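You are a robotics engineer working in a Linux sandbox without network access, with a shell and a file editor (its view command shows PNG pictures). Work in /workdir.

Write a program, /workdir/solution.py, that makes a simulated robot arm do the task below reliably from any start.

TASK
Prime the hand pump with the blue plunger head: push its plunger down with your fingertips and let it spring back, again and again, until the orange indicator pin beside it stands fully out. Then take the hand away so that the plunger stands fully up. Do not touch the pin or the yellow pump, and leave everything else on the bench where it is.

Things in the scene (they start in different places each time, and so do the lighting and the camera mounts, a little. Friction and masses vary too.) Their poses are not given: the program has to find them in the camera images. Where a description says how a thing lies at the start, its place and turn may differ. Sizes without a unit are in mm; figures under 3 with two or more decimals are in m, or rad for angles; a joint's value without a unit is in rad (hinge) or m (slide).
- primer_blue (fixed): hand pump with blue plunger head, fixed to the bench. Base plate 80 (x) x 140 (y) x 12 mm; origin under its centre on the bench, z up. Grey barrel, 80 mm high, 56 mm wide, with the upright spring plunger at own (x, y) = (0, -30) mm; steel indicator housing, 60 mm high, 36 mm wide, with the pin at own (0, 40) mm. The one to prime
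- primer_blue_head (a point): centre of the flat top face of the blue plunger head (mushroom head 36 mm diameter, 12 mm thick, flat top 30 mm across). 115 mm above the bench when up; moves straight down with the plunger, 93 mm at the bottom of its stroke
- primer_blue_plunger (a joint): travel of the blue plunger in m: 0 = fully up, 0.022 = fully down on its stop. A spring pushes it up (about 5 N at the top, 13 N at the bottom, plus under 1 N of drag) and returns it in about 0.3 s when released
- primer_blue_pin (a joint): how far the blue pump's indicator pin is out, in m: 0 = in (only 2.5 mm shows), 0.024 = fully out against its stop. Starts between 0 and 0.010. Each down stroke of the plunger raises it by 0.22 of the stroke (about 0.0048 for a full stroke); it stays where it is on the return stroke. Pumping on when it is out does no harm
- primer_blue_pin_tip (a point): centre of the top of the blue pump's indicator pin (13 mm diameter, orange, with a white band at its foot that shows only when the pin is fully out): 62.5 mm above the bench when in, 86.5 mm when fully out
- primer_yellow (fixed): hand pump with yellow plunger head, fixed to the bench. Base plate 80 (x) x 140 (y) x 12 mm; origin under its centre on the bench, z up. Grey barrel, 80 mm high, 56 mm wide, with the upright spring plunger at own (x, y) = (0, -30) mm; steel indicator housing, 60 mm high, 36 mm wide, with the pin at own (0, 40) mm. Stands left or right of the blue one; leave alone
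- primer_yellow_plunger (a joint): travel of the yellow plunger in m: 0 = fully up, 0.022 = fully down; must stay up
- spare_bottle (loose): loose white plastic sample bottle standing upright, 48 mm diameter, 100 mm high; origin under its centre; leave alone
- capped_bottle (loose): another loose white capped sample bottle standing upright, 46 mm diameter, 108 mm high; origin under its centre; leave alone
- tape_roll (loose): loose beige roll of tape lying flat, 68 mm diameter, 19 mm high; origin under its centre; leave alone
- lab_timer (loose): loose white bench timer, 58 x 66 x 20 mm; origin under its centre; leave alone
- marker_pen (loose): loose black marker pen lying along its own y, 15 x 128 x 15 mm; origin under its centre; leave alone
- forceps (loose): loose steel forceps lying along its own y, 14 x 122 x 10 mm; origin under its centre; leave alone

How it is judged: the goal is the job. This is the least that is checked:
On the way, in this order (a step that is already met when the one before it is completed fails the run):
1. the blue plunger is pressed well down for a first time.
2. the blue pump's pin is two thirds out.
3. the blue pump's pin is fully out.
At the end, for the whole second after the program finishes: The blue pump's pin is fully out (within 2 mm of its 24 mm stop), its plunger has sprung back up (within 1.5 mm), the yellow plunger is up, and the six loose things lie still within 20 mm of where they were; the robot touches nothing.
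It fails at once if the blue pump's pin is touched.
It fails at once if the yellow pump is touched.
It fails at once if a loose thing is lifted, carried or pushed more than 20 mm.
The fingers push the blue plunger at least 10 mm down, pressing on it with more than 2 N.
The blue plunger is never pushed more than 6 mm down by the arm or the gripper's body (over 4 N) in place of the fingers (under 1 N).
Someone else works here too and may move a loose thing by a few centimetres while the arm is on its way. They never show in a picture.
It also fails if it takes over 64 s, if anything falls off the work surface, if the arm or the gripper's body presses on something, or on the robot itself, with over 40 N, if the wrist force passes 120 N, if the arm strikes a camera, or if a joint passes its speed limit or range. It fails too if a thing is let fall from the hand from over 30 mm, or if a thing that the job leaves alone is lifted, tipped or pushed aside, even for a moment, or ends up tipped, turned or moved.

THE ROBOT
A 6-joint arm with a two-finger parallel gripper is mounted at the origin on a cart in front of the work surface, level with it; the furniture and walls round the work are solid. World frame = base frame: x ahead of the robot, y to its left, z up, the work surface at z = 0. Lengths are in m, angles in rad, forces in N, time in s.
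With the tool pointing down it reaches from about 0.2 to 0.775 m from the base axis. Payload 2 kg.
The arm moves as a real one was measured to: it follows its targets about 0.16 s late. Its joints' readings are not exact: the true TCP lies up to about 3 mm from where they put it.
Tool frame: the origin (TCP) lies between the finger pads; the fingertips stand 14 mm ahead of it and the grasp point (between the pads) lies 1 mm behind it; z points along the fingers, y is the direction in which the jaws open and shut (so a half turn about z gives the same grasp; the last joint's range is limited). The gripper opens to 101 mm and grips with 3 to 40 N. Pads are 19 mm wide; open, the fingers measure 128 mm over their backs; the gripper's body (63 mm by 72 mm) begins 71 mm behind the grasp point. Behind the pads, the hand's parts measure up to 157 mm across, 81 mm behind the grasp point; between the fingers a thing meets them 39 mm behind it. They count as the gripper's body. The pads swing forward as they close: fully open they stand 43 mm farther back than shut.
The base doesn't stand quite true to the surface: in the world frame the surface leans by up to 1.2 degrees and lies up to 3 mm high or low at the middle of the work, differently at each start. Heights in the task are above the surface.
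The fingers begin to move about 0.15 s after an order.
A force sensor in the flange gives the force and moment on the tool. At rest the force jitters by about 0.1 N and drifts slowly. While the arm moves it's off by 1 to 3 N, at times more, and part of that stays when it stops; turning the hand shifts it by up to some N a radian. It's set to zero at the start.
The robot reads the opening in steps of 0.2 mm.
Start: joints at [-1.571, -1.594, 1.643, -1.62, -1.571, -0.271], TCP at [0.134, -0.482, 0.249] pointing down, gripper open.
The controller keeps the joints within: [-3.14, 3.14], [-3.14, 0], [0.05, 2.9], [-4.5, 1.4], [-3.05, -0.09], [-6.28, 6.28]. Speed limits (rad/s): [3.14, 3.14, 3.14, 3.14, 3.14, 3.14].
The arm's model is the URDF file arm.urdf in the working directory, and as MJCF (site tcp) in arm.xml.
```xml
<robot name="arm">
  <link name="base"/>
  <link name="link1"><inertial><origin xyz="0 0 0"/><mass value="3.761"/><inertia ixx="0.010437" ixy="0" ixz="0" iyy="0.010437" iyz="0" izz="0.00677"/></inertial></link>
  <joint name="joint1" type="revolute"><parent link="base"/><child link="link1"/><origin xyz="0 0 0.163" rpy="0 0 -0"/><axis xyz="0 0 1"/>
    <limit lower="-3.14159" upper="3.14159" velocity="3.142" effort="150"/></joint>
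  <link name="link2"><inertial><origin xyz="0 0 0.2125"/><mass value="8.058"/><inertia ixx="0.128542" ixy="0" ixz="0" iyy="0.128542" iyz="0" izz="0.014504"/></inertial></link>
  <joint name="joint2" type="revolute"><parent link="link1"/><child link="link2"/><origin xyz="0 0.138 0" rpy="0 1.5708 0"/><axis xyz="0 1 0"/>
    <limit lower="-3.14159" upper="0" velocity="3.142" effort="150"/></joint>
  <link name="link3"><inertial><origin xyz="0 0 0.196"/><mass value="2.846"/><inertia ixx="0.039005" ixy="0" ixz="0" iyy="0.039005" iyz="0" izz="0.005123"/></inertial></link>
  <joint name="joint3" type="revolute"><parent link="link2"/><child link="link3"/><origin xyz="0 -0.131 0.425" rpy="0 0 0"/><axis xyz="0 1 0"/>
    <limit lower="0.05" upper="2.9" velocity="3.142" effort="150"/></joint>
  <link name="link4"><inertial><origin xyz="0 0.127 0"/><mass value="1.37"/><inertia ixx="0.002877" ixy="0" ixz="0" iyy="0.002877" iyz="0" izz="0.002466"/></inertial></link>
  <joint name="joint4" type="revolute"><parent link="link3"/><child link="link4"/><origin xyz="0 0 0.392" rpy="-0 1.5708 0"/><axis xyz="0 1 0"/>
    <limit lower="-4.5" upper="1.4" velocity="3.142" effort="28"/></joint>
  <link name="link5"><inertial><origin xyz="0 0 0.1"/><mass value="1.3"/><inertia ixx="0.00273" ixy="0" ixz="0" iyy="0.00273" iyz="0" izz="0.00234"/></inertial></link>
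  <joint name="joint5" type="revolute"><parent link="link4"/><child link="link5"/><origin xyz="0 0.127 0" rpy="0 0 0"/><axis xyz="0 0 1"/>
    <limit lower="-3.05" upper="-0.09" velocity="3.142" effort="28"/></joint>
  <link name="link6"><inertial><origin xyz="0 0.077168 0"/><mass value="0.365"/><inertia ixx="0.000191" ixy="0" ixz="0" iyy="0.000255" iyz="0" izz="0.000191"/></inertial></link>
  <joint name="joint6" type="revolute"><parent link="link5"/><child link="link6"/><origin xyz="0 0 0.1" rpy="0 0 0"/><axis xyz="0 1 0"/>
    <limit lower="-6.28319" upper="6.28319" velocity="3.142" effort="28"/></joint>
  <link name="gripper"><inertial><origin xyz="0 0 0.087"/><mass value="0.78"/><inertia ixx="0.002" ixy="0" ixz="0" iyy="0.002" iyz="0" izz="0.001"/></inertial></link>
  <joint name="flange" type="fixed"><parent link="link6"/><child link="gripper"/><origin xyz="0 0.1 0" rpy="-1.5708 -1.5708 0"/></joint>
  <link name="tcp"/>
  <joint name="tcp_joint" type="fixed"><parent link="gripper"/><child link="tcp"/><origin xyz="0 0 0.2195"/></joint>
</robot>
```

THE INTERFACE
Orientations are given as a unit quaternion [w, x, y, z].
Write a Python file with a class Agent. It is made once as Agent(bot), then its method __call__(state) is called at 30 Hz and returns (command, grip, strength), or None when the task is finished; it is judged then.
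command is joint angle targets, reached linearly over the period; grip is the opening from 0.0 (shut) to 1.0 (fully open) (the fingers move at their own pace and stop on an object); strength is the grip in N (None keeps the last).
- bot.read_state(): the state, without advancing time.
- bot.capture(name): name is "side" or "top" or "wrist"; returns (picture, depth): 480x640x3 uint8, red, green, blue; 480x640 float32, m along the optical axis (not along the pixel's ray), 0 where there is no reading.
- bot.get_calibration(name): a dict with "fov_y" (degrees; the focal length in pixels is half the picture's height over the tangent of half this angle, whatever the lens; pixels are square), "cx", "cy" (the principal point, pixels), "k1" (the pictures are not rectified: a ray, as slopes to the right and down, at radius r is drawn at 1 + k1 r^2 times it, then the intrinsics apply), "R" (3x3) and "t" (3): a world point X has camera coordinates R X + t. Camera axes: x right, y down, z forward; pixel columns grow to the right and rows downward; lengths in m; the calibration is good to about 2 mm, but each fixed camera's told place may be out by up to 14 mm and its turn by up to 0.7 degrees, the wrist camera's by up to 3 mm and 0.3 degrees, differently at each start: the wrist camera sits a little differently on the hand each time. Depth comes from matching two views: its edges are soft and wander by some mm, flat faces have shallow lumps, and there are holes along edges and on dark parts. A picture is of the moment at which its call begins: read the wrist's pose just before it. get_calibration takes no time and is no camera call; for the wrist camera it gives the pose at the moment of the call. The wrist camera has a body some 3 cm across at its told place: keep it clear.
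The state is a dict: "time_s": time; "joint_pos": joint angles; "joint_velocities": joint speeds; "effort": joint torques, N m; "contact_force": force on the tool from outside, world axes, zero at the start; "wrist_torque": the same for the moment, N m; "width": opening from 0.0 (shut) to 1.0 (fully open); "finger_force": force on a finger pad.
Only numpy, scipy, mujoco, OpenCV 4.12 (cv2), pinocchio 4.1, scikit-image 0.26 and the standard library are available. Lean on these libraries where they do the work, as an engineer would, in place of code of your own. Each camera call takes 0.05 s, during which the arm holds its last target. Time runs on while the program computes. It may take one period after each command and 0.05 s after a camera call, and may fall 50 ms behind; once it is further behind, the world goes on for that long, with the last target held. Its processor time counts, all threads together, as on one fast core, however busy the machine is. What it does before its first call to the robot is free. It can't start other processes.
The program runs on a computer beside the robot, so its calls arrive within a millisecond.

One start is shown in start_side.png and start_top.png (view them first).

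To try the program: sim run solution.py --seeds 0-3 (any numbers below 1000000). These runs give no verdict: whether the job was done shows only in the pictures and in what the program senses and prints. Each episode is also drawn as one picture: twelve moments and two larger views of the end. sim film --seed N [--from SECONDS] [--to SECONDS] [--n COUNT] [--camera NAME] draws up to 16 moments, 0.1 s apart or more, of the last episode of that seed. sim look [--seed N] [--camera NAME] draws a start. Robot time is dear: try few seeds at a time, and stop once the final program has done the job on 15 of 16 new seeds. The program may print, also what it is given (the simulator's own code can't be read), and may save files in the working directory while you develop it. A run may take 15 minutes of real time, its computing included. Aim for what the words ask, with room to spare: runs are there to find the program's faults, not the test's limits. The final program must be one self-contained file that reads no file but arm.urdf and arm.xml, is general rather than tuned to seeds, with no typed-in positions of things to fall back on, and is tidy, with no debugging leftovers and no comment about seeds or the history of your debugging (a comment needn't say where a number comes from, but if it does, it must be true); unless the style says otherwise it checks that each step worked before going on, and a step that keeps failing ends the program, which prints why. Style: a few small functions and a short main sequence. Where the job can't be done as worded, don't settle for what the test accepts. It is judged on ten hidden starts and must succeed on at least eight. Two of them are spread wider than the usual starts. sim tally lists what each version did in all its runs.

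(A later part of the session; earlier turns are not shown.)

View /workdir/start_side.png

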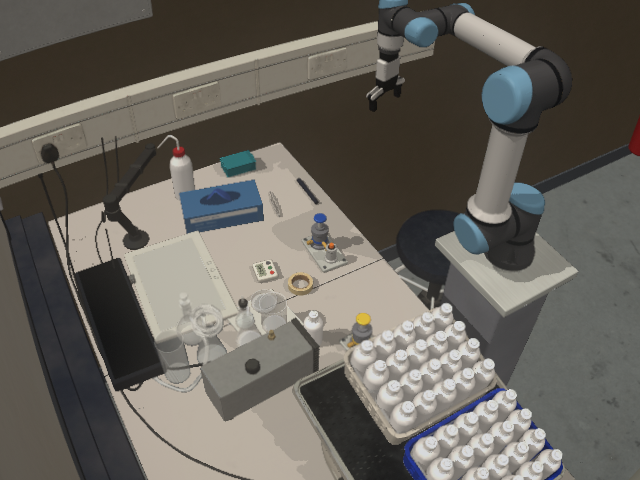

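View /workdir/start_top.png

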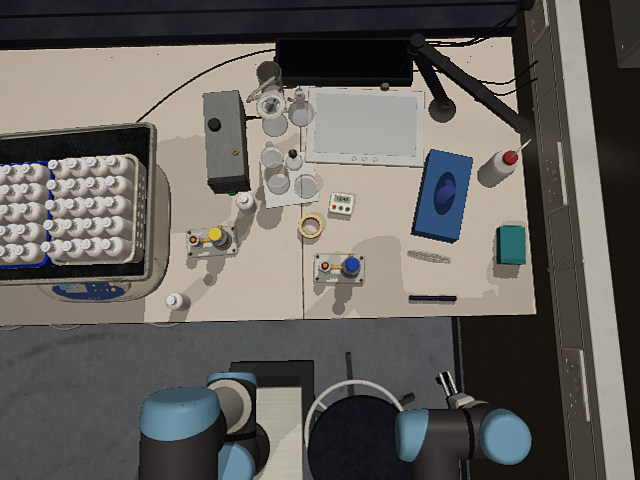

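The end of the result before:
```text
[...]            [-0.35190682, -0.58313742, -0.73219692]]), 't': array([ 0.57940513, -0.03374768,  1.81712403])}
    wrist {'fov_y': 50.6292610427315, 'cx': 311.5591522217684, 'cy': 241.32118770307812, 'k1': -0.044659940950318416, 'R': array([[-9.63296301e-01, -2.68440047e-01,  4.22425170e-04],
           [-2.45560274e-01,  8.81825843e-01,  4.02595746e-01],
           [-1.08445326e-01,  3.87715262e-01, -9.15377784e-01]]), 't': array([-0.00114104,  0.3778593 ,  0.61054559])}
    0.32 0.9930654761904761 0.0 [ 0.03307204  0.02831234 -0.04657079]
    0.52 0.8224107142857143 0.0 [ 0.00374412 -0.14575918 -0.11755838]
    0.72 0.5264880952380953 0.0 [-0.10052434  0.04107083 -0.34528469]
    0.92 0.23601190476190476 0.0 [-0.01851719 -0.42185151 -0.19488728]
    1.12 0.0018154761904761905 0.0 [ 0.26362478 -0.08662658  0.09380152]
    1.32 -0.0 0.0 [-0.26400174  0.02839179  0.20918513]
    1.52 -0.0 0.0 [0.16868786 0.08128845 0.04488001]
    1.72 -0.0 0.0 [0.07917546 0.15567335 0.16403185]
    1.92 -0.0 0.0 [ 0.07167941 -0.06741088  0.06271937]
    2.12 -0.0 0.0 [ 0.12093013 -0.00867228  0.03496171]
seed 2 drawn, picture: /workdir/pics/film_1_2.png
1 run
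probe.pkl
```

```bash
cd /workdir; cat > an.py <<'E'
import pickle,numpy as np,cv2,mujoco
np.set_printoptions(precision=4,suppress=True)
d=pickle.load(open('data/probe.pkl','rb'))
m=mujoco.MjModel.from_xml_path('arm.xml');D=mujoco.MjData(m);D.qpos[:]=d['q'];mujoco.mj_forward(m,D)
p=D.site_xpos[0];R=D.site_xmat[0].reshape(3,3);print(p,R)
k=d['wrist'][0];c=-k['R'].T@k['t'];print('cam in tool',R.T@(c-p),R.T@k['R'].T)
def cloud(k,z):
    f=240/np.tan(np.radians(k['fov_y'])/2);K=np.array([[f,0,k['cx']],[0,f,k['cy']],[0,0,1]])
    v,u=np.mgrid[:480,:640]
    s=cv2.undistortPoints(np.stack([u,v],-1).reshape(-1,1,2).astype(float),K,np.array([k['k1'],0,0,0])).reshape(480,640,2)
    return (np.dstack([s,np.ones((480,640))])*z[...,None]-k['t'])@k['R']
out=[]
for n in('top','side'):
    k,im,z=d[n];print(n,-k['R'].T@k['t']);P=cloud(k,z)
    h=cv2.applyColorMap(np.clip((P[...,2]+.02)/.45*255,0,255).astype('u1'),cv2.COLORMAP_TURBO);h[z==0]=0;out.append(h)
    hsv=cv2.cvtColor(im,cv2.COLOR_RGB2HSV);M=cv2.inRange(hsv,(98,120,40),(125,255,255))
    N,L,S,C=cv2.connectedComponentsWithStats(M)
    for i in range(1,N):
        s=(L==i)&(z>0)
        if s.sum()>25: print(S[i],s.sum(),np.median(P[s],0),np.std(P[s],0),np.median(hsv[s],0))
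    if n=='top':
        for u,v in[(150,200),(150,270),(165,230),(120,200),(100,250),(220,140),(520,120),(470,85),(560,300),(600,300)]:print(u,v,P[v,u])
k,im,z=d['shut'];h=cv2.applyColorMap(np.clip(z/.3*255,0,255).astype('u1'),cv2.COLORMAP_TURBO)
cv2.imwrite('pics/m.png',np.vstack([np.hstack(out),np.hstack([im[...,::-1],h])]))
print(z[z>0].min())
E
python3 an.py
```

View /workdir/pics/m.png

```text
[ 0.1338 -0.4818  0.249 ] [[ 0.2675 -0.9636 -0.    ]
 [-0.9636 -0.2675  0.    ]
 [-0.      0.     -1.    ]]
cam in tool [ 0.0917  0.0004 -0.1578] [[ 0.001  -0.9154 -0.4026]
 [ 1.      0.0007  0.0008]
 [-0.0004 -0.4026  0.9154]]
top [ 0.3188 -0.24    1.4211]
[ 407  146   62   92 3748] 3731 [ 0.6612 -0.5543  0.0728] [0.0675 0.0378 0.0083] [105. 141. 127.]
[  0 160  44   6  87] 78 [0.7254 0.471  0.26  ] [0.0051 0.0299 0.0113] [115.  222.  154.5]
[ 45 189   4  10  28] 27 [0.641  0.4166 0.2675] [0.0053 0.0068 0.0113] [115. 222. 133.]
[ 44 210   4   9  26] 26 [0.589  0.4124 0.2778] [0.0034 0.0083 0.0141] [116.  226.5 107. ]
[ 43 230   4  11  34] 32 [0.5428 0.4184 0.2627] [0.0069 0.0038 0.0054] [115.5 225.  137. ]
[249 237  14  13 141] 141 [ 0.5317 -0.0604  0.1247] [0.0094 0.0091 0.0094] [110. 182. 182.]
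[  0 252  45  17 175] 171 [0.477  0.4681 0.2505] [0.0066 0.0362 0.0086] [115. 220. 155.]
[ 50 282  72  16 596] 592 [0.4214 0.3787 0.0973] [0.0093 0.0488 0.0136] [111. 149.  89.]
150 200 [0.641  0.1991 0.1817]
150 270 [ 0.3188 -0.24    1.4211]
165 230 [0.5873 0.2006 0.0548]
120 200 [0.6084 0.2196 0.3167]
100 250 [0.4967 0.2643 0.3096]
220 140 [0.8122 0.0316 0.1317]
520 120 [ 0.8076 -0.7386  0.2038]
470 85 [ 0.8883 -0.61    0.2404]
560 300 [ 0.3545 -0.7556  0.2815]
600 300 [ 0.349  -0.7938  0.3745]
side [1.1447 0.7744 1.3149]
[ 182  183   84   55 2730] 2701 [ 0.6866 -0.5208  0.0452] [0.0665 0.0416 0.0206] [105. 139. 124.]
[347 274  14  11 120] 108 [ 0.5428 -0.0485  0.0981] [0.0112 0.0124 0.0106] [110. 207. 152.]
[ 417  376   96  104 1017] 988 [0.7118 0.4355 0.2323] [0.078  0.0308 0.0169] [114. 215. 115.]
[544 424  20  20  60] 30 [0.4862 0.574  0.2187] [0.0108 0.0031 0.0086] [114. 214.  70.]
[538 445  36  35 210] 202 [0.5309 0.6277 0.2088] [0.0261 0.0034 0.0104] [114. 215. 138.]
0.09393226
```

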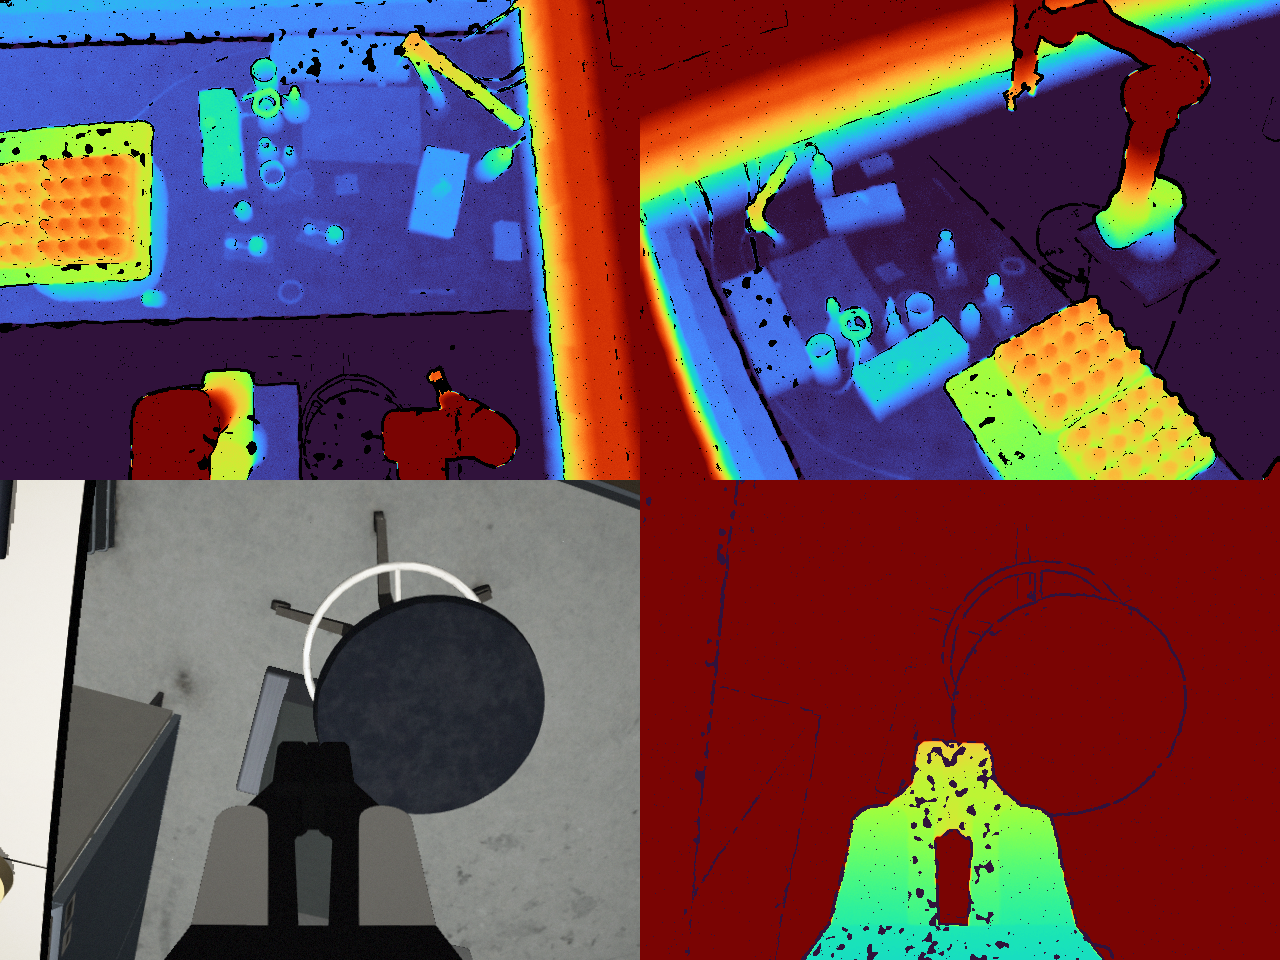

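```bash
cd /workdir; cat > probe2.py <<'E'
import cv2, mujoco, numpy as np, pickle
from scipy.spatial.transform import Rotation
RATE=30; TIP=0.014; UP=np.array([0,0,1.])
class Arm:
    def __init__(self,bot):
        self.bot=bot; self.model=mujoco.MjModel.from_xml_path("arm.xml"); self.data=mujoco.MjData(self.model)
        self.target=np.array(bot.read_state()["joint_pos"])
    def pose(self,q):
        self.data.qpos[:]=q; mujoco.mj_kinematics(self.model,self.data); mujoco.mj_comPos(self.model,self.data)
        R=self.data.site_xmat[0].reshape(3,3).copy(); return self.data.site_xpos[0]+TIP*R[:,2],R
    def solve(self,tip,turn):
        q=self.target.copy(); J=np.zeros((6,6))
        for _ in range(100):
            p,R=self.pose(q); e=np.r_[tip-p,Rotation.from_matrix(turn@R.T).as_rotvec()]
            if np.linalg.norm(e)<1e-6: return q
            mujoco.mj_jac(self.model,self.data,J[:3],J[3:],p,self.model.site_bodyid[0])
            s=np.linalg.solve(J,e); q+=s*min(1,.2/abs(s).max())
        raise RuntimeError
    def hold(self,t):
        for _ in range(round(t*RATE)): yield self.target
    def swing(self,tip,turn,T):
        a,b=self.target,self.solve(tip,turn)
        for s in ease(T): self.target=a+s*(b-a); yield self.target
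    def line(self,tip,T):
        a,R=self.pose(self.target)
        for s in ease(T): self.target=self.solve(a+s*(tip-a),R); yield self.target
def ease(T):
    s=np.linspace(0,1,round(T*RATE)+1)[1:]; return s**3*(10-15*s+6*s*s)
def pts(k,z,m):
    v,u=np.nonzero(m&(z>0)); f=240/np.tan(np.radians(k['fov_y'])/2);K=np.array([[f,0,k['cx']],[0,f,k['cy']],[0,0,1]])
    s=cv2.undistortPoints(np.c_[u,v].reshape(-1,1,2).astype(float),K,np.array([k['k1'],0,0,0]))[:,0]
    return (np.c_[s,np.ones(len(s))]*z[v,u,None]-k['t'])@k['R']
class Agent:
    def __init__(s,bot): s.bot=bot; s.arm=Arm(bot); s.g=s.main(); s.shots=[]; s.log=[]
    def shot(s,n='wrist'):
        k=s.bot.get_calibration(n); r=(k,*s.bot.capture(n)); s.shots.append(r); return r
    def head(s,n):
        k,im,z=s.shot(n); M=cv2.inRange(cv2.cvtColor(im,cv2.COLOR_RGB2HSV),(100,120,40),(125,255,255))
        N,L,S,C=cv2.connectedComponentsWithStats(M)
        for i in range(1,N):
            if S[i,4]<60: continue
            P=pts(k,z,L==i); c=np.median(P,0); sd=P.std(0)
            if abs(c[2]-.115)<.035 and .006<sd[:2].min() and sd[:2].max()<.014: print(n,c,sd); return c
    def main(s):
        a=s.arm; h=s.head('top'); R=np.diag([1.,-1,-1])
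        yield from a.swing(h+[-.03,0,.12],R,2.5); yield from a.hold(.5)
        h=s.head('wrist')
        yield from a.line(h+.015*UP,1.2); yield from a.hold(.5); s.shot()
        f0=s.st['contact_force'][2]; p=h+.015*UP
        for i in range(90):
            p=p-UP*.01/30; a.target=a.solve(p,R); yield a.target
            if s.st['contact_force'][2]-f0>3: break
        h[2]=a.pose(s.st['joint_pos'])[0][2]; print('touch',h)
        for i in range(7):
            yield from a.line(h-.0195*UP,1.0); yield from a.hold(.4); 
            if i==0: s.shot()
            yield from a.line(h+.015*UP,.8); yield from a.hold(.5); s.shot()
        yield from a.line(h+[-.03,0,.12],1.2); yield from a.hold(.5); s.shot()
    def __call__(s,st):
        s.st=st; s.log.append(np.r_[st['time_s'],s.arm.pose(st['joint_pos'])[0],s.arm.pose(s.arm.target)[0],st['contact_force'],st['width'],st['finger_force']])
        q=next(s.g,None)
        if q is None: pickle.dump((s.shots,np.array(s.log)),open('data/p2.pkl','wb')); return None
        return q,0.,30
E
sim run probe2.py --seeds 2; python3 -c "import matplotlib; print('mpl')"
```

```text
seed 2: ran (28.67 s)
  peaks (forces smoothed over 0.04 s; joint_speed as a share of its limit): {'wrist_N': 12.51, 'joint_speed': 0.28}
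  printed:
    top [ 0.53173512 -0.06042376  0.12473909] [0.00942127 0.00911153 0.00936627]
    wrist [ 0.51772181 -0.06378817  0.1142841 ] [0.00904515 0.00878953 0.00467802]
    touch [ 0.51772181 -0.06378817  0.11617418]
seed 2 drawn, picture: /workdir/pics/film_2_2.png
1 run
Traceback (most recent call last):
  File "<string>", line 1, in <module>
    import matplotlib; print('mpl')
    ^^^^^^^^^^^^^^^^^
ModuleNotFoundError: No module named 'matplotlib'
```

```bash
cd /workdir; cat > an2.py <<'E'
import pickle,numpy as np,cv2
np.set_printoptions(precision=4,suppress=True,linewidth=160)
S,L=pickle.load(open('data/p2.pkl','rb'))
for r in L[130:380:3]: print('%.2f z %.1f cmd %.1f'%(r[0],r[3]*1e3,r[6]*1e3),r[7:].round(2))
I=[s[1][...,::-1] for s in S]
cv2.imwrite('pics/m.png',np.vstack([np.hstack([I[1],I[2]]),np.hstack([I[3],I[6]]),np.hstack([I[-2],I[-1]])]))
E
python3 an2.py
```

View /workdir/pics/m.png

View /workdir/pics/film_2_2.png

```text
4.43 z 129.9 cmd 129.3 [ 0.13  2.43  0.39 -0.    0.  ]
4.53 z 129.4 cmd 129.3 [-0.04  2.71  0.67 -0.    0.  ]
4.63 z 129.3 cmd 129.3 [ 0.11  2.63  0.55 -0.    0.  ]
4.73 z 129.3 cmd 129.3 [ 0.19  2.71  0.91 -0.    0.  ]
4.88 z 129.3 cmd 129.0 [ 0.11  2.6   0.69 -0.    0.  ]
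4.98 z 129.1 cmd 128.0 [ 0.06  2.45  0.23 -0.    0.  ]
5.08 z 128.3 cmd 127.0 [ 0.1   2.47  0.24 -0.    0.  ]
5.18 z 127.4 cmd 126.0 [-0.09  2.31  0.17 -0.    0.  ]
5.28 z 126.4 cmd 125.0 [-0.47  2.23  0.76 -0.    0.  ]
5.38 z 125.4 cmd 124.0 [-0.69  2.36  0.19 -0.    0.  ]
5.48 z 124.4 cmd 123.0 [-0.72  2.78  0.39 -0.    0.  ]
5.58 z 123.4 cmd 122.0 [-1.03  2.7   0.76 -0.    0.  ]
5.68 z 122.4 cmd 121.0 [-0.43  2.03  0.42 -0.    0.  ]
5.78 z 121.4 cmd 120.0 [-0.54  2.42  0.93 -0.    0.  ]
5.88 z 120.5 cmd 119.0 [-0.3   1.91  0.54 -0.    0.  ]
5.98 z 119.4 cmd 118.0 [-0.62  2.34  0.55 -0.    0.  ]
6.08 z 118.4 cmd 117.0 [-0.65  2.31  0.18 -0.    0.  ]
6.18 z 117.4 cmd 116.0 [-0.5   2.63  0.29 -0.    0.  ]
6.28 z 116.4 cmd 115.0 [-0.23  2.11  0.08 -0.    0.  ]
6.38 z 115.7 cmd 114.6 [-2.24  2.57  4.93  0.    2.44]
6.48 z 115.1 cmd 114.0 [-2.53  2.7   5.22  0.    2.53]
6.58 z 114.5 cmd 112.4 [-2.68  2.65  5.3   0.    2.65]
6.68 z 113.3 cmd 109.9 [-3.24  3.13  5.69  0.    2.89]
6.78 z 111.3 cmd 106.8 [-2.99  3.    6.56  0.    3.28]
6.88 z 108.6 cmd 103.4 [-3.24  3.71  8.12  0.    3.77]
6.98 z 105.5 cmd 100.4 [-3.95  3.84  9.22  0.    4.32]
7.08 z 102.5 cmd 98.2 [-4.74  4.24  9.89  0.    4.83]
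7.18 z 100.0 cmd 97.0 [-5.06  4.53 11.05  0.    5.23]
7.28 z 98.4 cmd 96.7 [-5.5   4.53 11.4   0.    5.48]
7.38 z 97.6 cmd 96.7 [-5.09  4.92 11.34  0.    5.59]
7.48 z 97.4 cmd 96.7 [-5.39  5.1  11.35  0.    5.62]
7.58 z 97.3 cmd 96.7 [-5.29  5.14 11.5   0.    5.63]
7.68 z 97.3 cmd 96.7 [-5.48  4.65 11.52  0.    5.64]
7.83 z 97.3 cmd 96.8 [-5.37  4.87 11.48  0.    5.64]
7.93 z 97.4 cmd 98.9 [-5.41  4.59 11.13  0.    5.45]
8.03 z 98.8 cmd 103.9 [-4.23  4.51  9.53  0.    4.72]
8.13 z 102.5 cmd 111.2 [-3.78  3.95  7.86  0.    3.99]
8.23 z 108.5 cmd 119.2 [-3.38  3.33  5.59  0.    2.88]
8.33 z 115.6 cmd 125.9 [-2.36  2.54  2.92  0.    1.62]
8.43 z 122.4 cmd 129.9 [ 0.1   1.9  -0.21 -0.    0.  ]
8.53 z 127.4 cmd 131.2 [-0.39  2.4   0.2  -0.    0.  ]
8.63 z 130.0 cmd 131.2 [-0.5   1.77 -0.08 -0.    0.  ]
8.73 z 130.8 cmd 131.2 [-0.31  2.03 -0.71 -0.    0.  ]
8.83 z 131.1 cmd 131.2 [-0.29  1.75 -0.14 -0.    0.  ]
8.93 z 131.2 cmd 131.2 [ 0.02  2.06 -0.35 -0.    0.  ]
9.03 z 131.2 cmd 131.2 [-0.51  2.11 -0.62 -0.    0.  ]
9.18 z 131.2 cmd 131.1 [-0.19  1.99 -0.44 -0.    0.  ]
9.28 z 131.1 cmd 129.9 [-0.1   1.8  -0.37 -0.    0.  ]
9.38 z 130.3 cmd 127.0 [-0.72  2.04  0.2  -0.    0.  ]
9.48 z 128.1 cmd 122.1 [-0.75  2.28  0.28 -0.    0.  ]
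9.58 z 124.1 cmd 116.1 [-0.23  2.19  0.23 -0.    0.  ]
9.68 z 118.8 cmd 109.7 [ 0.08  2.19  0.27 -0.    0.  ]
9.78 z 112.9 cmd 103.9 [-3.18  3.07  6.38  0.    3.1 ]
9.88 z 107.3 cmd 99.7 [-3.37  3.78  7.61  0.    4.07]
9.98 z 102.6 cmd 97.3 [-3.94  3.89  9.8   0.    4.84]
10.08 z 99.5 cmd 96.7 [-3.65  4.33 10.69  0.    5.33]
10.18 z 98.0 cmd 96.7 [-4.19  3.96 11.    0.    5.54]
10.28 z 97.5 cmd 96.7 [-4.11  4.51 11.23  0.    5.61]
10.38 z 97.4 cmd 96.7 [-4.31  4.79 11.39  0.    5.63]
10.48 z 97.3 cmd 96.7 [-4.31  4.27 11.11  0.    5.63]
10.58 z 97.3 cmd 96.8 [-4.04  3.97 11.11  0.    5.63]
10.68 z 97.5 cmd 98.9 [-4.17  4.44 10.51  0.    5.45]
10.78 z 98.9 cmd 103.9 [-3.29  4.05  9.03  0.    4.71]
10.88 z 102.5 cmd 111.2 [-3.34  3.14  7.35  0.    3.97]
10.98 z 108.5 cmd 119.2 [-2.06  3.09  5.41  0.    2.87]
11.08 z 115.7 cmd 125.9 [-1.65  2.44  3.46  0.    1.61]
11.18 z 122.4 cmd 129.9 [-0.31  2.14  0.   -0.    0.  ]
11.28 z 127.4 cmd 131.2 [-0.8   2.79  0.78 -0.    0.  ]
11.38 z 130.0 cmd 131.2 [-0.54  1.79 -0.12 -0.    0.  ]
11.48 z 130.8 cmd 131.2 [-0.51  2.07 -0.08 -0.    0.  ]
11.58 z 131.1 cmd 131.2 [-0.28  1.89 -0.56 -0.    0.  ]
11.68 z 131.1 cmd 131.2 [-0.58  1.83 -0.42 -0.    0.  ]
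11.78 z 131.2 cmd 131.2 [-0.39  2.05 -0.24 -0.    0.  ]
11.93 z 131.2 cmd 131.1 [-0.33  2.16 -0.27 -0.    0.  ]
12.03 z 131.1 cmd 129.9 [-0.21  1.86 -0.07 -0.    0.  ]
12.13 z 130.3 cmd 127.0 [-0.38  2.25 -0.48 -0.    0.  ]
12.23 z 128.1 cmd 122.1 [ 0.22  1.9   0.42 -0.    0.  ]
12.33 z 124.1 cmd 116.1 [ 0.09  2.17  0.4  -0.    0.  ]
12.43 z 118.8 cmd 109.7 [-0.61  2.04  0.37 -0.    0.  ]
12.53 z 113.0 cmd 103.9 [-2.88  2.9   6.2   0.    3.11]
12.63 z 107.3 cmd 99.7 [-3.73  2.99  8.58  0.    4.08]
12.73 z 102.6 cmd 97.3 [-3.44  3.96  9.82  0.    4.85]
12.83 z 99.5 cmd 96.7 [-4.09  4.48 11.19  0.    5.34]
12.93 z 98.0 cmd 96.7 [-4.36  3.96 11.26  0.    5.55]
```

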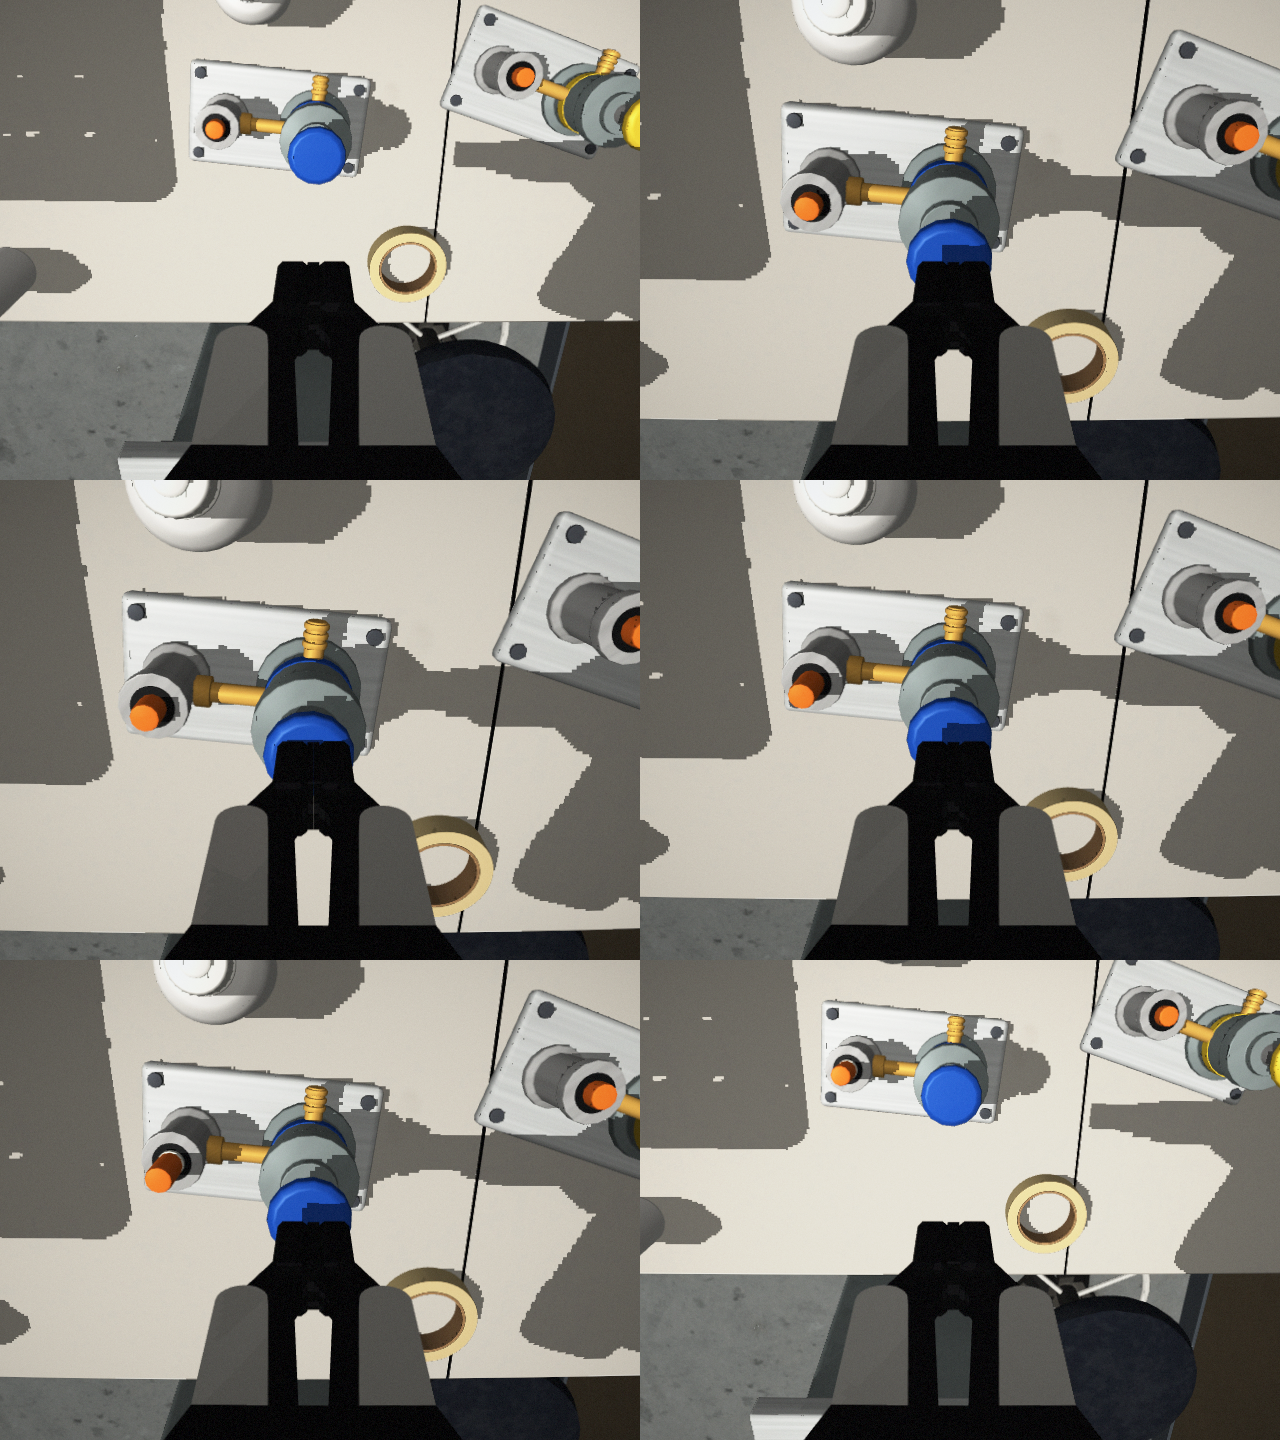

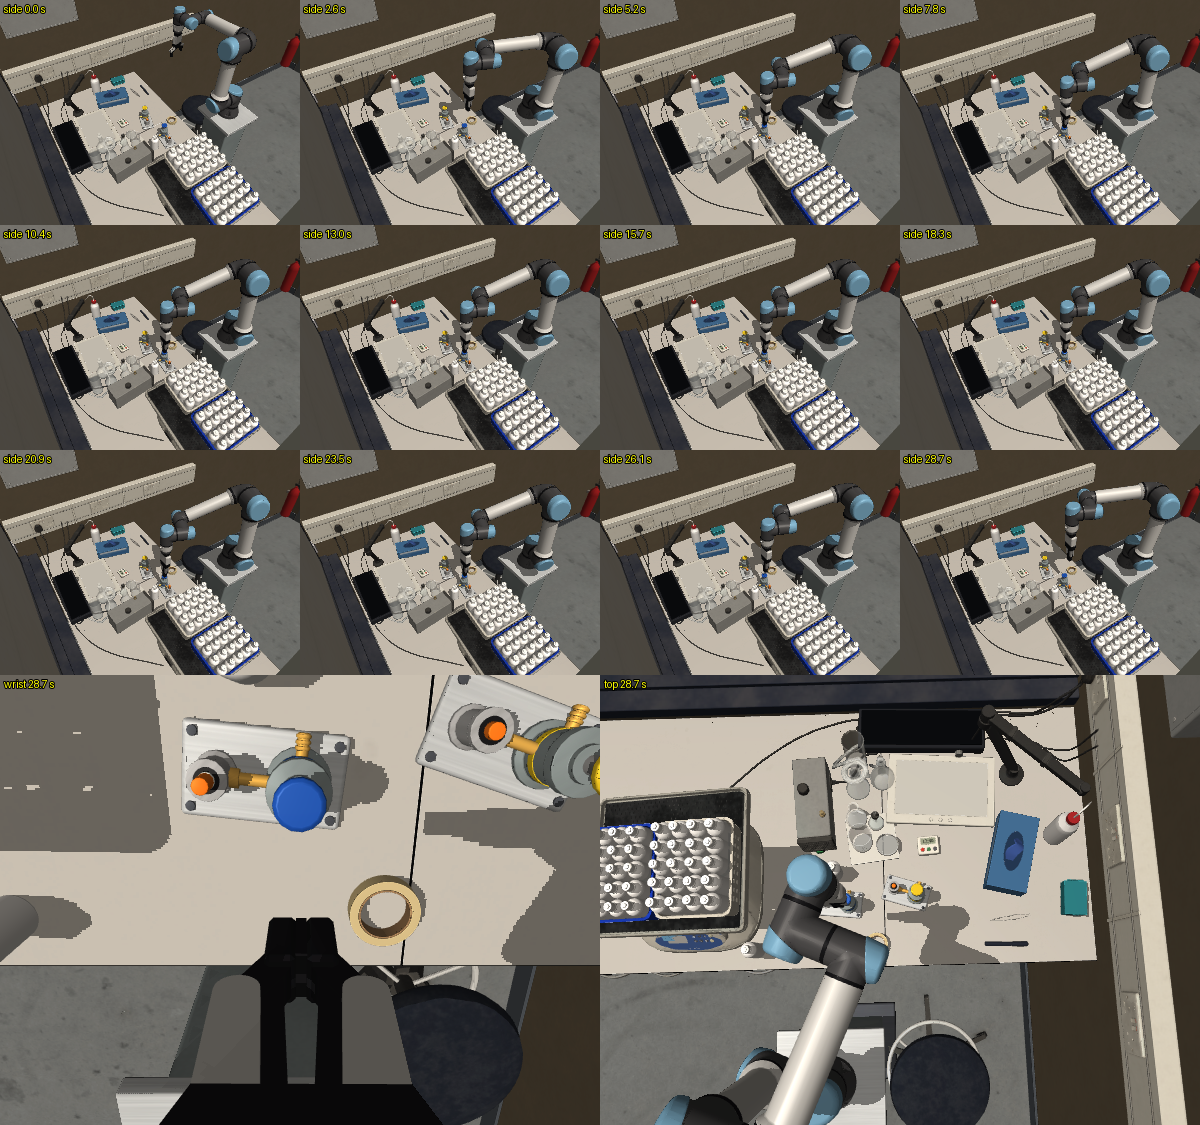

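```bash
cd /workdir; cat > an3.py <<'E'
import pickle,numpy as np,cv2
from probe2 import pts
np.set_printoptions(precision=1,suppress=True,linewidth=160)
S,L=pickle.load(open('data/p2.pkl','rb'))
h=np.array([.5177,-.0638]);T=[]
for k,im,z in S[1:]:
    hsv=cv2.cvtColor(im,cv2.COLOR_RGB2HSV);M=cv2.inRange(hsv,(3,130,50),(15,255,255))
    N,Lb,St,C=cv2.connectedComponentsWithStats(M)
    A=pts(k,z,z>0)
    for i in range(1,N):
        if St[i,4]<80: continue
        P=pts(k,z,Lb==i);c=np.median(P,0)
        if abs(np.linalg.norm(c[:2]-h)-.07)<.012:
            top=P[P[:,2]>np.percentile(P[:,2],80)-.002];c=np.median(top,0)
            r=np.linalg.norm(A[:,:2]-c[:2],axis=1)
            ring=A[(r>.011)&(r<.016)&(A[:,2]>.05)]; b=A[(r<.09)&(A[:,2]<.006)]
            print(St[i,4],np.median(hsv[Lb==i],0),c*1e3,np.percentile(P[:,2],[20,50,80,95])*1e3,'ring %.1f bench %.1f'%(np.median(ring[:,2])*1e3,np.median(b[:,2])*1e3))
            u,v=C[i].astype(int);T.append(cv2.resize(im[v-45:v+35,u-35:u+45,::-1],None,fx=4,fy=4,interpolation=0))
k,im,z=S[1];hsv=cv2.cvtColor(im,cv2.COLOR_RGB2HSV);print(hsv[125,240:285:5],hsv[120:132:2,265])
T+=[T[0]*0]*(12-len(T));cv2.imwrite('pics/m.png',np.vstack([np.hstack(T[i:i+4]) for i in(0,4,8)]))
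E
python3 an3.py
```

View /workdir/pics/m.png

```text
252 [ 13. 204. 242.] [523.8   4.1  68.7] [63.7 67.6 69.1 70.1] ring 59.7 bench 1.1
648 [ 13. 209. 242.] [525.2   5.8  69.1] [65.1 68.5 69.4 70.1] ring 59.9 bench 1.2
994 [ 12.  210.  238.5] [525.6   6.1  73.2] [66.7 72.4 73.5 74.1] ring 59.9 bench 1.2
732 [ 12.5 210.  239.5] [525.1   5.7  73.3] [66.2 72.4 73.6 74.3] ring 59.9 bench 1.2
834 [ 12. 210. 231.] [525.1   5.6  77.2] [67.6 75.7 77.4 78.1] ring 59.8 bench 1.2
947 [ 11. 211. 161.] [525.2   5.7  81.2] [68.  79.1 81.4 82.1] ring 59.9 bench 1.2
987 [ 11. 211. 148.] [525.2   5.5  85.3] [71.7 83.4 85.4 86.2] ring 59.9 bench 1.2
997 [ 11. 211. 146.] [525.5   5.5  86.4] [72.9 84.1 86.6 87.2] ring 59.8 bench 1.2
996 [ 11.  211.  146.5] [525.3   5.3  86.5] [72.5 84.1 86.7 87.4] ring 59.9 bench 1.2
1001 [ 11. 211. 148.] [525.3   5.5  86.5] [72.8 84.  86.6 87.4] ring 59.9 bench 1.2
316 [ 11. 207. 212.] [523.8   2.8  86.1] [73.1 83.8 86.2 87.1] ring 59.7 bench 1.0
[[ 17 156 111]
 [ 18 173 127]
 [ 18 174  98]
 [ 18 171 137]
 [ 24 151 250]
 [ 25 144 250]
 [ 23 150 248]
 [ 22 150 246]
 [ 22 155 243]] [[ 19 170 186]
 [ 20 167 228]
 [ 23 154 246]
 [ 24 147 249]
 [ 21 159 238]
 [ 19 168 222]]
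```

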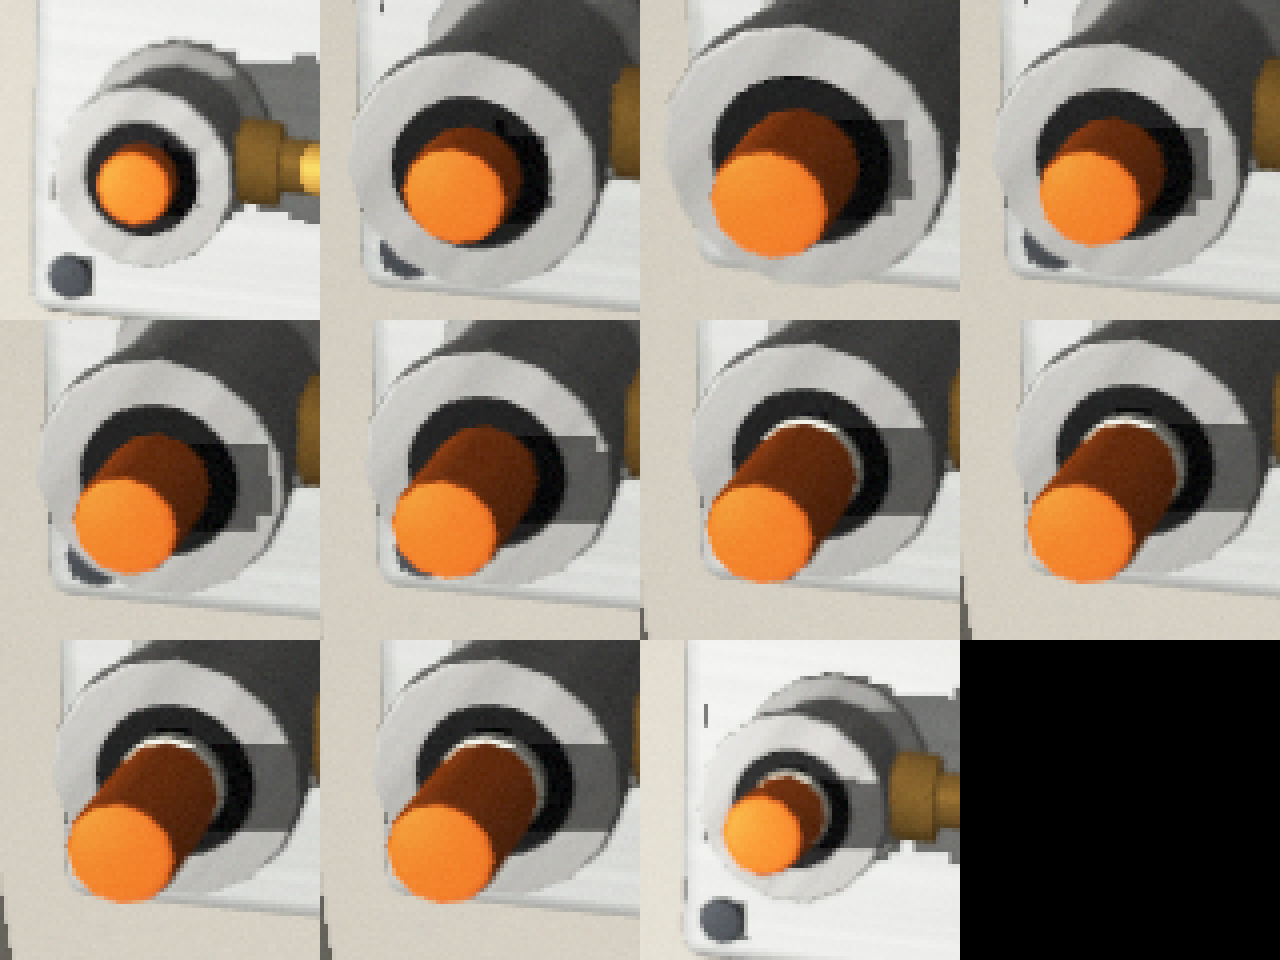

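```bash
cd /workdir; cat > solution.py <<'E'
"""Prime the blue hand pump.

The top camera finds the blue plunger head and the wrist camera pins it down. The shut fingertips
feel for its top and work the plunger until the wrist camera sees the pin at its stop.
Lengths are in m, forces in N, times in s. Motions are generators of joint targets.
"""
import cv2
import mujoco
import numpy as np
from scipy.spatial.transform import Rotation
from skimage.measure import label, regionprops

RATE = 30
UP = np.array([0.0, 0.0, 1.0])
FINGERTIP = 0.014                          # ahead of the TCP
SHUT, GRIP_FORCE = 0.0, 30.0

BLUE = (100, 120, 35), (125, 255, 255)     # OpenCV HSV bounds
ORANGE = (3, 120, 40), (22, 255, 255)
HEAD_WIDTH, HEAD_HEIGHT = 0.036, 0.115
HOUSING_HEIGHT = 0.060
PIN_SPACING = 0.070                        # from the plunger's axis
PIN_STUB, PIN_STOP = 0.0025, 0.024         # length showing when in, travel when out

VIEWPOINT = np.array([-0.035, 0.0, 0.12])  # fingertips from the head, for an open view of the pump
HOVER = 0.015                              # fingertips over the head between strokes
STROKE = 0.0205                            # short of the plunger's hard stop at 0.022
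FEEL_SPEED, FEEL_DEPTH = 0.010, 0.010
FORCE_LIMIT = 25.0
SETTLE = 0.45
TRIES, MAX_STROKES = 3, 12


class Failure(Exception):
    """A step did not work; the message says why."""


class Arm:
    """Kinematics and force-guarded motions of the fingertips."""

    def __init__(self, bot):
        self.model = mujoco.MjModel.from_xml_path("arm.xml")
        self.data = mujoco.MjData(self.model)
        self.bot = bot
        self.target = np.array(bot.read_state()["joint_pos"])

    def pose(self, joints):
        """Fingertip position and tool rotation matrix."""
        self.data.qpos[:] = joints
        mujoco.mj_kinematics(self.model, self.data)
        mujoco.mj_comPos(self.model, self.data)
        turn = self.data.site("tcp").xmat.reshape(3, 3).copy()
        return self.data.site("tcp").xpos + FINGERTIP * turn[:, 2], turn

    def solve(self, tip, turn):
        """Joint angles for a pose, by Newton steps from the present target."""
        joints, jac = self.target, np.zeros((6, 6))
        for _ in range(100):
            at, facing = self.pose(joints)
            error = np.r_[tip - at, Rotation.from_matrix(turn @ facing.T).as_rotvec()]
            if np.linalg.norm(error) < 1e-6:
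                return joints
            mujoco.mj_jac(self.model, self.data, jac[:3], jac[3:], at, self.model.body("gripper").id)
            step = np.linalg.lstsq(jac, error, rcond=None)[0]
            step *= min(1.0, 0.2 / np.abs(step).max())
            joints = np.clip(joints + step, *self.model.jnt_range.T)
        raise Failure(f"{tip.round(3)} is out of reach")

    def swing(self, tip, turn):
        """Move in joint space through free air, then settle."""
        start, goal = self.target, self.solve(tip, turn)
        for share in ease(0.6 + 1.5 * np.abs(goal - start).max()):
            self.target = start + share * (goal - start)
            yield self.target

    def line(self, tip, duration, limit=FORCE_LIMIT):
        """Move in a straight line, then settle; fail if the force changes by over the limit."""
        start, turn = self.pose(self.target)
        rest = self.bot.read_state()["contact_force"]
        for share in ease(duration):
            self.target = self.solve(start + share * (tip - start), turn)
            yield self.target
            if np.linalg.norm(self.bot.read_state()["contact_force"] - rest) > limit:
                raise Failure("the hand met more force than the plunger's spring gives")


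def ease(duration):
    """Minimum-jerk shares from 0 to 1, one per period, held at 1 while the arm catches up."""
    s = np.minimum(np.arange(1, (duration + SETTLE) * RATE) / (duration * RATE), 1.0)
    return s**3 * (10 - 15 * s + 6 * s**2)


def pointing_down(heading):
    """Tool rotation with the fingers down and the wrist camera towards the heading."""
    return Rotation.from_euler("xz", [np.pi, heading]).as_matrix()


def heading_to_watch(head, pin):
    """The least turn of the hand that keeps the pin from hiding behind the fingers."""
    bearing = np.arctan2(pin[1] - head[1], pin[0] - head[0])
    return bearing - np.clip(bearing, -np.radians(100), np.radians(100))


def photograph(bot, camera):
    """An HSV picture, each pixel's world point, and its width there (NaN without depth)."""
    cal = bot.get_calibration(camera)
    picture, depth = bot.capture(camera)
    depth = np.where(depth > 0, depth, np.nan)
    rows, columns = depth.shape
    focal = rows / 2 / np.tan(np.radians(cal["fov_y"]) / 2)
    lens = np.array([[focal, 0, cal["cx"]], [0, focal, cal["cy"]], [0, 0, 1]])
    pixels = np.dstack(np.meshgrid(range(columns), range(rows))).astype(float)
    slopes = cv2.undistortPoints(pixels.reshape(-1, 1, 2), lens, np.array([cal["k1"], 0, 0, 0]))
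    local = np.dstack([slopes.reshape(pixels.shape) * depth[..., None], depth])
    return cv2.cvtColor(picture, cv2.COLOR_RGB2HSV), (local - cal["t"]) @ cal["R"], depth / focal


def top_face(points):
    """Centre of the flat top of an upright cylinder's points."""
    level = np.percentile(points[:, 2], 80, method="nearest")
    return points[np.abs(points[:, 2] - level) < 0.003].mean(axis=0)


def find_head(bot, camera):
    """Top of the roundest blue patch that has the plunger head's width and height."""
    for _ in range(TRIES):
        hsv, cloud, scale = photograph(bot, camera)
        found = []
        for patch in regionprops(label(cv2.inRange(hsv, *BLUE))):
            pixels = tuple(patch.coords.T)
            points = cloud[pixels][np.isfinite(scale[pixels])]
            if len(points) < 40:
                continue
            width = patch.equivalent_diameter_area * np.nanmedian(scale[pixels])
            roundness = patch.equivalent_diameter_area / patch.axis_major_length
            top = top_face(points)
            if abs(width - HEAD_WIDTH) < 0.01 and abs(top[2] - HEAD_HEIGHT) < 0.04 and roundness > 0.7:
                found.append((roundness, top))
        if found:
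            return max(found, key=lambda entry: entry[0])[1]
    raise Failure(f"the {camera} camera does not see the blue plunger head")


def find_pin(bot, head):
    """Top of the pin beside this head, and its travel, measured from its housing's rim."""
    for _ in range(TRIES):
        hsv, cloud, _ = photograph(bot, "wrist")
        over_housing = cloud[..., 2] - (head[2] - HEAD_HEIGHT + HOUSING_HEIGHT)
        beside = np.abs(np.linalg.norm(cloud[..., :2] - head[:2], axis=2) - PIN_SPACING) < 0.012
        patches = regionprops(label((cv2.inRange(hsv, *ORANGE) > 0) & beside & (over_housing > -0.004)))
        patch = max(patches, key=lambda each: each.area, default=None)
        if patch is None or patch.area < 80:
            continue
        top = top_face(cloud[tuple(patch.coords.T)])
        radius = np.linalg.norm(cloud[..., :2] - top[:2], axis=2)
        rim = cloud[(radius > 0.011) & (radius < 0.016) & (np.abs(over_housing) < 0.006)]
        if len(rim) >= 80:
            return top, top[2] - np.median(rim[:, 2]) - PIN_STUB
    raise Failure("the wrist camera does not see the indicator pin")


def feel_head(bot, arm, head):
    """Lower the fingertips slowly onto the head; return where they touch it."""
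    yield from arm.line(head + HOVER * UP, 1.3)
    rest = bot.read_state()
    if rest["width"] > 0.03:
        raise Failure("the fingers did not shut")
    turn = arm.pose(arm.target)[1]
    for height in np.arange(HOVER, -FEEL_DEPTH, -FEEL_SPEED / RATE):
        arm.target = arm.solve(head + height * UP, turn)
        yield arm.target
        state = bot.read_state()
        on_pad = state["finger_force"] - rest["finger_force"]
        on_wrist = state["contact_force"][2] - rest["contact_force"][2]
        if on_pad > 1.0 or on_wrist > 4.0:
            return np.r_[head[:2], arm.pose(state["joint_pos"])[0][2]]
    raise Failure("the fingertips felt no plunger where the camera saw it")


def pump(bot, arm, head, touch):
    """Press and release until the pin is out and a further stroke no longer raises it."""
    yield from arm.line(touch + HOVER * UP, 0.5)
    travel, idle = find_pin(bot, head)[1], 0
    for stroke in range(1, MAX_STROKES + 1):
        yield from arm.line(touch - STROKE * UP, 1.2)
        yield from arm.line(touch + HOVER * UP, 0.8)
        before, travel = travel, find_pin(bot, head)[1]
        print(f"stroke {stroke}: pin {before * 1000:.1f} -> {travel * 1000:.1f} mm")
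        idle = idle + 1 if travel - before < 0.001 else 0
        if idle and travel > PIN_STOP - 0.0015:
            return
        if idle == TRIES:
            raise Failure("the pin has stopped rising before it is fully out")
    raise Failure(f"the pin is not at its stop after {MAX_STROKES} strokes")


def withdraw(bot, arm, head):
    """Take the hand away and see that the plunger is back at the height it started from."""
    for _ in range(TRIES):
        yield from arm.line(head + VIEWPOINT, 1.3)
        sag = head[2] - find_head(bot, "wrist")[2]
        if sag < 0.0015:
            return
    raise Failure(f"the plunger stays {sag * 1000:.1f} mm down")


def prime(bot, arm):
    """The whole job."""
    try:
        head = find_head(bot, "top")
        for _ in range(2):
            yield from arm.swing(head + VIEWPOINT, pointing_down(0.0))
            head = find_head(bot, "wrist")
        pin = find_pin(bot, head)[0]
        yield from arm.swing(head + VIEWPOINT, pointing_down(heading_to_watch(head, pin)))
        head = find_head(bot, "wrist")
        touch = yield from feel_head(bot, arm, head)
        yield from pump(bot, arm, head, touch)
        yield from withdraw(bot, arm, head)
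        print("primed: the pin is fully out and the plunger is up")
    except Failure as why:
        print(f"giving up: {why}")
        tip = arm.pose(arm.target)[0]
        clear = max(tip[2], HEAD_HEIGHT + 3 * HOVER)
        yield from arm.line(np.r_[tip[:2], clear], 1.0, limit=np.inf)


class Agent:
    def __init__(self, bot):
        self.targets = prime(bot, Arm(bot))

    def __call__(self, state):
        target = next(self.targets, None)
        return None if target is None else (target, SHUT, GRIP_FORCE)
E
cat > devtail.py <<'E'

import pickle, os
_ph, _fh, _Agent = photograph, find_head, Agent
SH=[]
def photograph(bot,camera):
    r=_ph(bot,camera); SH.append(cv2.cvtColor(r[0],cv2.COLOR_HSV2BGR)); return r
def find_head(bot,camera):
    r=_fh(bot,camera); print(camera,(r*1e3).round(1),'shots',len(SH)); return r
_feel=feel_head
def feel_head(bot,arm,head):
    r=yield from _feel(bot,arm,head); s=bot.read_state(); print('touch',(r[2]*1e3).round(1),s['finger_force'],s['contact_force'].round(1)); return r
class Agent(_Agent):
    log=[]
    def __call__(s,st):
        r=super().__call__(st); s.log.append(np.r_[st['time_s'],st['contact_force'],st['finger_force'],st['joint_pos']])
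        if r is None:
            print('max pad',max(l[4] for l in s.log))
            pickle.dump((SH,np.array(s.log)),open('data/run_%d.pkl'%int(SH[0].sum()%100000),'wb'))
        return r
E
cat solution.py devtail.py > dev.py; sim run dev.py --seeds 0-1;  sim run dev.py --seeds 3-4
```

```text
seed 0: ran (27.17 s)
  peaks (forces smoothed over 0.04 s; joint_speed as a share of its limit): {'wrist_N': 12.96, 'joint_speed': 0.3}
  printed:
    top [478.6 -27.  129.2] shots 1
    wrist [466.7 -28.  118.3] shots 2
    wrist [467.  -28.  118.1] shots 3
    wrist [466.7 -28.  118.2] shots 5
    touch 119.3 2.260138403471501 [-10.5  -4.1   4.5]
    stroke 1: pin 9.4 -> 13.7 mm
    stroke 2: pin 13.7 -> 17.9 mm
    stroke 3: pin 17.9 -> 22.1 mm
    stroke 4: pin 22.1 -> 23.9 mm
    stroke 5: pin 23.9 -> 23.9 mm
    wrist [466.8 -28.  118.1] shots 12
    primed: the pin is fully out and the plunger is up
    max pad 5.923015308792401
seed 1: ran (33.4 s)
  peaks (forces smoothed over 0.04 s; joint_speed as a share of its limit): {'wrist_N': 13.16, 'joint_speed': 0.26}
  printed:
    top [ 541.8 -296.6  108.2] shots 1
    wrist [ 549.6 -312.4  112.8] shots 2
    wrist [ 549.9 -313.   112.9] shots 3
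    wrist [ 548.8 -313.4  113. ] shots 5
    touch 114.8 1.8487841216970224 [-1.4 10.3  3.4]
    stroke 1: pin 0.1 -> 4.3 mm
    stroke 2: pin 4.3 -> 8.6 mm
    stroke 3: pin 8.6 -> 12.7 mm
    stroke 4: pin 12.7 -> 16.9 mm
    stroke 5: pin 16.9 -> 21.0 mm
    stroke 6: pin 21.0 -> 24.0 mm
    stroke 7: pin 24.0 -> 23.9 mm
    wrist [ 548.6 -313.2  113. ] shots 14
    primed: the pin is fully out and the plunger is up
    max pad 5.848348578001605
seed 0 drawn, picture: /workdir/pics/film_4_0.png
seed 1 drawn, picture: /workdir/pics/film_4_1.png
2 run
seed 3: ran (32.7 s)
  peaks (forces smoothed over 0.04 s; joint_speed as a share of its limit): {'wrist_N': 12.24, 'joint_speed': 0.25}
  printed:
    top [ 518.6 -339.2  116.5] shots 1
    wrist [ 517.3 -330.3  111. ] shots 2
    wrist [ 517.1 -330.3  110.9] shots 3
    wrist [ 517.1 -329.6  110.9] shots 5
    touch 111.8 2.2977868655584643 [-4.1  0.6  4.2]
    stroke 1: pin 1.2 -> 5.2 mm
    stroke 2: pin 5.2 -> 9.4 mm
    stroke 3: pin 9.4 -> 13.5 mm
    stroke 4: pin 13.5 -> 17.6 mm
    stroke 5: pin 17.6 -> 21.9 mm
    stroke 6: pin 21.9 -> 23.8 mm
    stroke 7: pin 23.8 -> 23.8 mm
    wrist [ 517.2 -329.7  110.8] shots 14
    primed: the pin is fully out and the plunger is up
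    max pad 5.843200668487043
seed 4: ran (29.75 s)
  peaks (forces smoothed over 0.04 s; joint_speed as a share of its limit): {'wrist_N': 13.39, 'joint_speed': 0.3}
  printed:
    top [532.4 -51.1 104.3] shots 1
    wrist [541.4 -54.4 112.2] shots 2
    wrist [541.7 -54.6 112.3] shots 3
    wrist [541.7 -54.5 112.3] shots 5
    touch 116.9 2.353019300280721 [ 3.5 -0.6  4.7]
    stroke 1: pin 5.5 -> 9.7 mm
    stroke 2: pin 9.7 -> 14.1 mm
    stroke 3: pin 14.1 -> 18.2 mm
    stroke 4: pin 18.2 -> 22.5 mm
    stroke 5: pin 22.5 -> 23.8 mm
    stroke 6: pin 23.8 -> 23.8 mm
    wrist [541.8 -54.6 112.2] shots 13
    primed: the pin is fully out and the plunger is up
    max pad 5.916070559284776
seed 3 drawn, picture: /workdir/pics/film_6_3.png
seed 4 drawn, picture: /workdir/pics/film_6_4.png
2 run
```

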